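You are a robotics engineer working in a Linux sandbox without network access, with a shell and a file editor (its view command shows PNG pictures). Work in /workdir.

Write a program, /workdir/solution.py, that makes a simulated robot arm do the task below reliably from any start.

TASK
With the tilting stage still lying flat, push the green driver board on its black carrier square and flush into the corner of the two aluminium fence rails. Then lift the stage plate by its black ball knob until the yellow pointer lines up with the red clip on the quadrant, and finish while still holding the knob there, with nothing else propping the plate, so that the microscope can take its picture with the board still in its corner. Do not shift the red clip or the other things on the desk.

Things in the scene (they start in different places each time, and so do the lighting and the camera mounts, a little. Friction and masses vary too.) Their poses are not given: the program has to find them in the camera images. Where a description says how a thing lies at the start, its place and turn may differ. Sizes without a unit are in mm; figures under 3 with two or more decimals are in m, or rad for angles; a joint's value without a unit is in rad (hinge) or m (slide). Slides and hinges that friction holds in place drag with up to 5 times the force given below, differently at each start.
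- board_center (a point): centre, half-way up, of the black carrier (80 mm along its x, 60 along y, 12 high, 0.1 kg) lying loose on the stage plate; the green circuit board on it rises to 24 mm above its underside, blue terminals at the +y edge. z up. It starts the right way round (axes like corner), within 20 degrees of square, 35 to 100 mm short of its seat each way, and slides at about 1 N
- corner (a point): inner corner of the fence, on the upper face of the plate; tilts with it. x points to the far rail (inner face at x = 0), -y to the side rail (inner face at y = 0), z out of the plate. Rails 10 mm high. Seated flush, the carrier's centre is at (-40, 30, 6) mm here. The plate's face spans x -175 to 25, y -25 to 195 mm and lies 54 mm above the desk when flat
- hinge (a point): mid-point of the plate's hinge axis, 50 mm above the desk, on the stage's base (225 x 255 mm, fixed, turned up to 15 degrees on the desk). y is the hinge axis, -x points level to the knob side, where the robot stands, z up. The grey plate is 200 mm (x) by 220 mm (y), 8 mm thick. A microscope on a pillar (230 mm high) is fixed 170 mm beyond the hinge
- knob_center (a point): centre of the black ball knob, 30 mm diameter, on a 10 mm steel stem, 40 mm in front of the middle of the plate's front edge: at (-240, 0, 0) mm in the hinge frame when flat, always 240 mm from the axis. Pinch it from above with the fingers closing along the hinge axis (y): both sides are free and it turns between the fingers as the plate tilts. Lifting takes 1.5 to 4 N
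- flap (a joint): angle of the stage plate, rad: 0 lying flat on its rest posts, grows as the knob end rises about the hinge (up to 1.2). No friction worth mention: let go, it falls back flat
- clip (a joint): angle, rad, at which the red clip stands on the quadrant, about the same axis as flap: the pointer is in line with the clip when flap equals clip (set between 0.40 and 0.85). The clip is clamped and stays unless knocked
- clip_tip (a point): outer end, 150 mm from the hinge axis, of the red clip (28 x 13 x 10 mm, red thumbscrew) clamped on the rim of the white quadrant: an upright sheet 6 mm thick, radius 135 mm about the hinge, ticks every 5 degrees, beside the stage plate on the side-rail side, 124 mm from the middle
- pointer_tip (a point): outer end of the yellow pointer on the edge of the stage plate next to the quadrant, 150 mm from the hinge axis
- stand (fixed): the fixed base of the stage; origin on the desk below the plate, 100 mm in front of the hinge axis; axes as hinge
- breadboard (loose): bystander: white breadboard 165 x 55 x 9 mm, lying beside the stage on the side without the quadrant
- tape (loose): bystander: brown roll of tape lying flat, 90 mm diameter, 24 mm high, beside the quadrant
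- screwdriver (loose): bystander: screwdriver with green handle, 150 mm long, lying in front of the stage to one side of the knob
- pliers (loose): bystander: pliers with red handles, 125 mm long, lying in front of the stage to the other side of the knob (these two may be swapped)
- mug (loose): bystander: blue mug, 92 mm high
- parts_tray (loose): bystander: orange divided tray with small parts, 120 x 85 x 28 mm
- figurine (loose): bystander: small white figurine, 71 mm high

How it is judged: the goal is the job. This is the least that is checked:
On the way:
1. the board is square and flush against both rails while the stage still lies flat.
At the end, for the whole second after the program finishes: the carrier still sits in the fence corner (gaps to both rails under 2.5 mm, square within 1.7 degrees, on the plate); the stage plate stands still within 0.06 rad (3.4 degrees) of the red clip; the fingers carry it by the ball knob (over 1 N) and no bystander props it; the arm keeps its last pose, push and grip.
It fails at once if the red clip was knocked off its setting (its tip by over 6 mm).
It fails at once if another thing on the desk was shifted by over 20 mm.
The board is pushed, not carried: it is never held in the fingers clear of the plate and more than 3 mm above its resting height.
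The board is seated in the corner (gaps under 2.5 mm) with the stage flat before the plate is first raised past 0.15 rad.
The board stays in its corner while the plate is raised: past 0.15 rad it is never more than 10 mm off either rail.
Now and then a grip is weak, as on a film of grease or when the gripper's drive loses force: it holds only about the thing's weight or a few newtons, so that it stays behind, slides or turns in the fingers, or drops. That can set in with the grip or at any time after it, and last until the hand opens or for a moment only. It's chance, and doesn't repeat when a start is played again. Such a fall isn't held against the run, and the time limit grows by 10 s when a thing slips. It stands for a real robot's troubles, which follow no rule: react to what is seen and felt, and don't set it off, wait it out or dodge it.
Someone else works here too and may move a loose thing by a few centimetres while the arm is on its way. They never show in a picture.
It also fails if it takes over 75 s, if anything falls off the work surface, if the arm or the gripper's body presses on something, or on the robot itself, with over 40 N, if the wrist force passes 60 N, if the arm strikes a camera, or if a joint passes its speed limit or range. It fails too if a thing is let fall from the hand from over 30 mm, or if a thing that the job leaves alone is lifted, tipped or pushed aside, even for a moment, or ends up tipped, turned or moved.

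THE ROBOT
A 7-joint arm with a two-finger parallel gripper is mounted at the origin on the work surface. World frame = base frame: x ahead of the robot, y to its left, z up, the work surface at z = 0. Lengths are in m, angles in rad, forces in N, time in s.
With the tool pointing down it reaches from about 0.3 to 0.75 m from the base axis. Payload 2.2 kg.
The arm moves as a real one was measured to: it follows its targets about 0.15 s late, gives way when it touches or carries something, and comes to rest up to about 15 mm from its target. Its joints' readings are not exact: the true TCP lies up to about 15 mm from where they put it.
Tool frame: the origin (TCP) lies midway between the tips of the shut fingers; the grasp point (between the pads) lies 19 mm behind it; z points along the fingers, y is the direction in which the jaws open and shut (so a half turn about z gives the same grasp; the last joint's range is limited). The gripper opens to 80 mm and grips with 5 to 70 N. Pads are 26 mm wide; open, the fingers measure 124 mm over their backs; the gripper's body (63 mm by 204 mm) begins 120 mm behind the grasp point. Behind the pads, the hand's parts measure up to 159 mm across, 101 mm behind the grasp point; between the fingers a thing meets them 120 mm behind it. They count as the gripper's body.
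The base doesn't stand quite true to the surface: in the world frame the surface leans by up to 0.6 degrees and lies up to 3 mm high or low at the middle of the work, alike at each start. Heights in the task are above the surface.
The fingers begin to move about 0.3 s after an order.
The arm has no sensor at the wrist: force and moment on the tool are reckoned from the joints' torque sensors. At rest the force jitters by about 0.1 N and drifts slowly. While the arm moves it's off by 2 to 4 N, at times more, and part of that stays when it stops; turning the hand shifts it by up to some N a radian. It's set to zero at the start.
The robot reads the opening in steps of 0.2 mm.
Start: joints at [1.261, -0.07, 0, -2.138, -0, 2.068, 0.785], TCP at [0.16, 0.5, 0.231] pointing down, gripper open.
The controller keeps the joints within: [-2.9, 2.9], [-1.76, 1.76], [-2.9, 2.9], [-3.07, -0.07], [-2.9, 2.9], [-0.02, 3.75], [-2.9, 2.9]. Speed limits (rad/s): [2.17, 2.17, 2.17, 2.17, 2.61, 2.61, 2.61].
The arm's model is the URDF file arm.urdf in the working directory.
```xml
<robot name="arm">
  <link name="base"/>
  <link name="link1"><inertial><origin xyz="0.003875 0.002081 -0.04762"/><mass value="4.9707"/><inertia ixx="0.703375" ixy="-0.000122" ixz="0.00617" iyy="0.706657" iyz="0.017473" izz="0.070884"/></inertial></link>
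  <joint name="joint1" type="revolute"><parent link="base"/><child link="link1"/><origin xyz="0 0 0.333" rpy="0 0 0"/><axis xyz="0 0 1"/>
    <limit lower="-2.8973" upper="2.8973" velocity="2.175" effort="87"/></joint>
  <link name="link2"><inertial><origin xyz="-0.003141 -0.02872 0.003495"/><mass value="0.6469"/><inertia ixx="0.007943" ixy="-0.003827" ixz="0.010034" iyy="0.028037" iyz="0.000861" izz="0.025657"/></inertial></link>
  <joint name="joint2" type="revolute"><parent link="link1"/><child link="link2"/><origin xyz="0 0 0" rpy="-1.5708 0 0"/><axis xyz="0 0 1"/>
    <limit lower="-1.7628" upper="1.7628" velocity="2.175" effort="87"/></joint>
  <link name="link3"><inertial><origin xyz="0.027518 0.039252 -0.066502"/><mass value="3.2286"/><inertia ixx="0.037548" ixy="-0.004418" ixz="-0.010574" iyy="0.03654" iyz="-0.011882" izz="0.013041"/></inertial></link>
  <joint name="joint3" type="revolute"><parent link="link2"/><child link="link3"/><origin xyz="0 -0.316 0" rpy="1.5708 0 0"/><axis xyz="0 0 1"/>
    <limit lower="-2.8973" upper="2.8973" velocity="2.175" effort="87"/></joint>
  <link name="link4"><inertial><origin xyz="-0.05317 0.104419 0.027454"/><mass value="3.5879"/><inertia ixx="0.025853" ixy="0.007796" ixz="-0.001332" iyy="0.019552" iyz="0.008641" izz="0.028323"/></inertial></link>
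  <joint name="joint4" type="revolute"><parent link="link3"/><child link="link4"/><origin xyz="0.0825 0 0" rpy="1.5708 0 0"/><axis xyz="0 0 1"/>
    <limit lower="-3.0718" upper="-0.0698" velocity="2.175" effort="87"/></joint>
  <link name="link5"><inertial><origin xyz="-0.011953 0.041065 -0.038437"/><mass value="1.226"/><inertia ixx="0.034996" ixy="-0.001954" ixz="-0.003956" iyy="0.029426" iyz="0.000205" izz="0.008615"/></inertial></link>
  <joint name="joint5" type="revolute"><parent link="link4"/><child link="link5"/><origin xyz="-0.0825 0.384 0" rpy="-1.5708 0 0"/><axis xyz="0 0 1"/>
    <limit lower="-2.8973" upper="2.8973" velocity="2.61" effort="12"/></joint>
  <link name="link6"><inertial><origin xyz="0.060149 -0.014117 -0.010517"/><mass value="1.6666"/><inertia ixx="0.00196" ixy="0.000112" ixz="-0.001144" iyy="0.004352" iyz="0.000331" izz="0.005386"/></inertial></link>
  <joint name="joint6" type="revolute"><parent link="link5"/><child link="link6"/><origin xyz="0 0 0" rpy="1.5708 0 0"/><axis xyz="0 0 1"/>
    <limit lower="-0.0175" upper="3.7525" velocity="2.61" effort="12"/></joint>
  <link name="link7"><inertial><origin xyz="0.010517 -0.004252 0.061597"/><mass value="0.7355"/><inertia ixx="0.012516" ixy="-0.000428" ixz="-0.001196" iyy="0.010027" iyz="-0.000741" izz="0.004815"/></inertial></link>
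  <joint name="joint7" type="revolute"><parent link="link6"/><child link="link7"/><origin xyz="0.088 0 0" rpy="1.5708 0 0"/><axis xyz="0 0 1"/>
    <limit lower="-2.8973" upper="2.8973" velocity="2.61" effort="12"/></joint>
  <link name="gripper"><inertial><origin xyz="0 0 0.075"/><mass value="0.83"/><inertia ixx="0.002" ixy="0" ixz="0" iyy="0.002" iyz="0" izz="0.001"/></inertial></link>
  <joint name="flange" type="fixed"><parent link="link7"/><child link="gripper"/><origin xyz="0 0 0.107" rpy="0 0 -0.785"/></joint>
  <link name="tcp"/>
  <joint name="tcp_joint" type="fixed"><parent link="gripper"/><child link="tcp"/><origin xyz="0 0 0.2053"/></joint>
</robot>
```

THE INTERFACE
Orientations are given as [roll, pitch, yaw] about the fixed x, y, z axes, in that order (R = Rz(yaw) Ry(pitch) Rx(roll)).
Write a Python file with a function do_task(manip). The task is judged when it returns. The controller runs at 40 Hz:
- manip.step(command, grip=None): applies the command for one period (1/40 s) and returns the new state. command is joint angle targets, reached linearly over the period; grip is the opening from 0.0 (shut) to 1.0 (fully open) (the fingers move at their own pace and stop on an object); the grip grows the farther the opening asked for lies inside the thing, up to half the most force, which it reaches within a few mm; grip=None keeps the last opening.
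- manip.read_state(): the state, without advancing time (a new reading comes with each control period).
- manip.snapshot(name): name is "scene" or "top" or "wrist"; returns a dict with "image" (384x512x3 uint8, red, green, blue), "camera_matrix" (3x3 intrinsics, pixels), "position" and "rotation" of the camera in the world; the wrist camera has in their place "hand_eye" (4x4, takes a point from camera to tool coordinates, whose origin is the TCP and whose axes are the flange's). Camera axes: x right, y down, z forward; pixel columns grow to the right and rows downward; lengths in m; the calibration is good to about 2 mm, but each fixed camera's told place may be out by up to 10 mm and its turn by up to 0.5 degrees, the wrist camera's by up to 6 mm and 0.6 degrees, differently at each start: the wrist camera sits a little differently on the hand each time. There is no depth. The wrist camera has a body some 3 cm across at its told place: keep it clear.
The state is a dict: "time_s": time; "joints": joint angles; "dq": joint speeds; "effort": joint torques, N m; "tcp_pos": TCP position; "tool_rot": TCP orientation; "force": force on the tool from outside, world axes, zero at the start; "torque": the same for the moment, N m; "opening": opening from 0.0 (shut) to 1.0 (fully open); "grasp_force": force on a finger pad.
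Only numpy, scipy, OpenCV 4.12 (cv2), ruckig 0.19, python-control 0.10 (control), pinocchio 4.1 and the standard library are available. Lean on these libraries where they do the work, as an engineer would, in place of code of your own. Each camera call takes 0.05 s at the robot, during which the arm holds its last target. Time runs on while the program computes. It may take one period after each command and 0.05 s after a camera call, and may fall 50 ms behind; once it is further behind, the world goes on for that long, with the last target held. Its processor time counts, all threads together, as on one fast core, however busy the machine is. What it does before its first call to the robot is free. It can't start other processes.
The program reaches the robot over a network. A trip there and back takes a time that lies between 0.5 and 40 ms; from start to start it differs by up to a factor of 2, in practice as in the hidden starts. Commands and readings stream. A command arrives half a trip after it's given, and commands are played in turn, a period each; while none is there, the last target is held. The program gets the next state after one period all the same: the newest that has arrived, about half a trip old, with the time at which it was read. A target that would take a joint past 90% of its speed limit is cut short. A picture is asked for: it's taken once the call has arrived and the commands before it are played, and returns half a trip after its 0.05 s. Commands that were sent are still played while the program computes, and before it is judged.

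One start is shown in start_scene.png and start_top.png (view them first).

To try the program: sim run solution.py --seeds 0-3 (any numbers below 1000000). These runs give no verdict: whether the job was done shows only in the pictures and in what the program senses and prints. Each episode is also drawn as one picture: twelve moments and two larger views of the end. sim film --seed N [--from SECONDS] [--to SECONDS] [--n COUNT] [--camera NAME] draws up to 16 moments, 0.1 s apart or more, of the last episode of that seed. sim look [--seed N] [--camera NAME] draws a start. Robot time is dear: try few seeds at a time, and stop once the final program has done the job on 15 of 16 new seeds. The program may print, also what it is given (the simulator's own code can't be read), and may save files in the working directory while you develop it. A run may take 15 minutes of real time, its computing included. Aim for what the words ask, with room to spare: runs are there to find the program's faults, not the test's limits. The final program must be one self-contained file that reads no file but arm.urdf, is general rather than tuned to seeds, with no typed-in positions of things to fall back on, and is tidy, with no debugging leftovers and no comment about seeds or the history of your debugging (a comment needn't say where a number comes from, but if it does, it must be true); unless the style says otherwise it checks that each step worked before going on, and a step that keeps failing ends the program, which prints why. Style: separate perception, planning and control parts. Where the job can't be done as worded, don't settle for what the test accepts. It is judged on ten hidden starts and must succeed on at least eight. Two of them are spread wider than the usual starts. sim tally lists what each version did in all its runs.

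View /workdir/start_scene.png

View /workdir/start_top.png

```bash
cd /workdir; ls -la; sim --help; sim run --help; sim look --help; sim film --help; nproc; python3 -V
```

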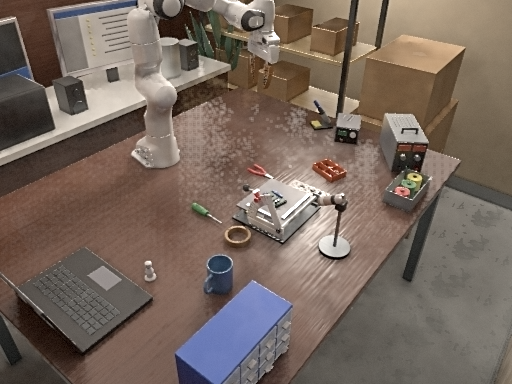

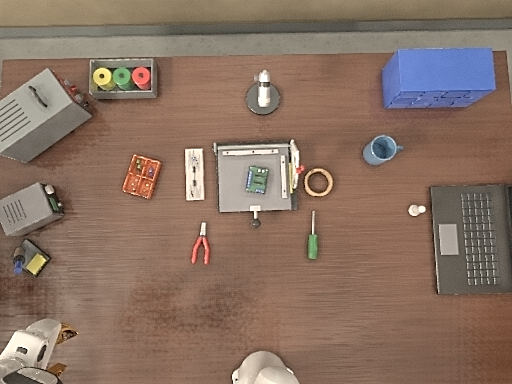

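```text
total 612
drwxr-xr-x  3 agent agent   4096 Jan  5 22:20 .
drwxr-xr-x 23 root  root    4096 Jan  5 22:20 ..
-rw-r--r--  1 agent agent   3568 Jan  1  1970 arm.urdf
drwxr-xr-x  2 agent agent   4096 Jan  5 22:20 pics
-rw-r--r--  1 agent agent 309775 Jan  1  1970 start_scene.png
-rw-r--r--  1 agent agent 297705 Jan  1  1970 start_top.png
usage: sim [-h] {run,look,film,tally} ...

positional arguments:
  {run,look,film,tally}

options:
  -h, --help            show this help message and exit
usage: sim run [-h] [--seeds SEEDS] [--film] program

positional arguments:
  program

options:
  -h, --help     show this help message and exit
  --seeds SEEDS
  --film
usage: sim look [-h] [--seed SEED] [--camera CAMERA]

options:
  -h, --help       show this help message and exit
  --seed SEED
  --camera CAMERA
usage: sim film [-h] [--seed SEED] [--from START] [--to STOP] [--n N]
                [--camera CAMERA]

options:
  -h, --help       show this help message and exit
  --seed SEED
  --from START
  --to STOP
  --n N
  --camera CAMERA
4
Python 3.13.15
```

```bash
cd /workdir; cat arm.urdf | tail -5; for s in 1 2 3; do sim look --seed $s --camera top; done; sim look --seed 1 --camera wrist; ls pics; python3 -c "
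import cv2
a=cv2.imread('start_top.png')[110:270,170:350]; b=cv2.imread('start_scene.png')[140:300,190:370]
import numpy as np
cv2.imwrite('z.png',cv2.resize(np.hstack([a,b]),None,fx=4,fy=4,interpolation=cv2.INTER_CUBIC))"; pip list 2>/dev/null
```

View /workdir/z.png

```text
  <link name="gripper"><inertial><origin xyz="0 0 0.075"/><mass value="0.83"/><inertia ixx="0.002" ixy="0" ixz="0" iyy="0.002" iyz="0" izz="0.001"/></inertial></link>
  <joint name="flange" type="fixed"><parent link="link7"/><child link="gripper"/><origin xyz="0 0 0.107" rpy="0 0 -0.785"/></joint>
  <link name="tcp"/>
  <joint name="tcp_joint" type="fixed"><parent link="gripper"/><child link="tcp"/><origin xyz="0 0 0.2053"/></joint>
</robot>picture: /workdir/pics/look_1.png
picture: /workdir/pics/look_2.png
picture: /workdir/pics/look_3.png
picture: /workdir/pics/look_4.png
look_1.png
look_2.png
look_3.png
look_4.png
```

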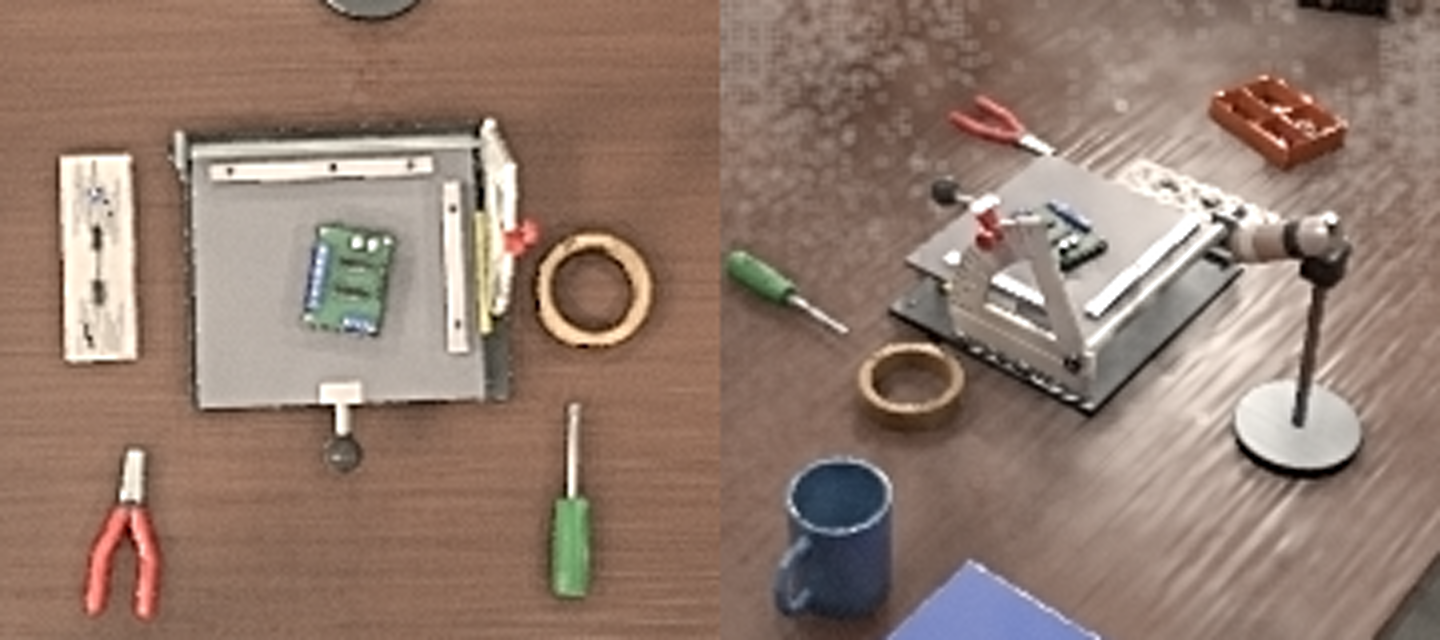

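```bash
cd /workdir; python3 -c "
import cv2, numpy as np
i=[cv2.imread(f'pics/look_{k}.png') for k in (1,2,3,4)]
print([a.shape for a in i])
cv2.imwrite('z.png',np.vstack([np.hstack(i[:2]),np.hstack(i[2:])]))"
```

View /workdir/z.png

```text
[(384, 512, 3), (384, 512, 3), (384, 512, 3), (384, 512, 3)]
```

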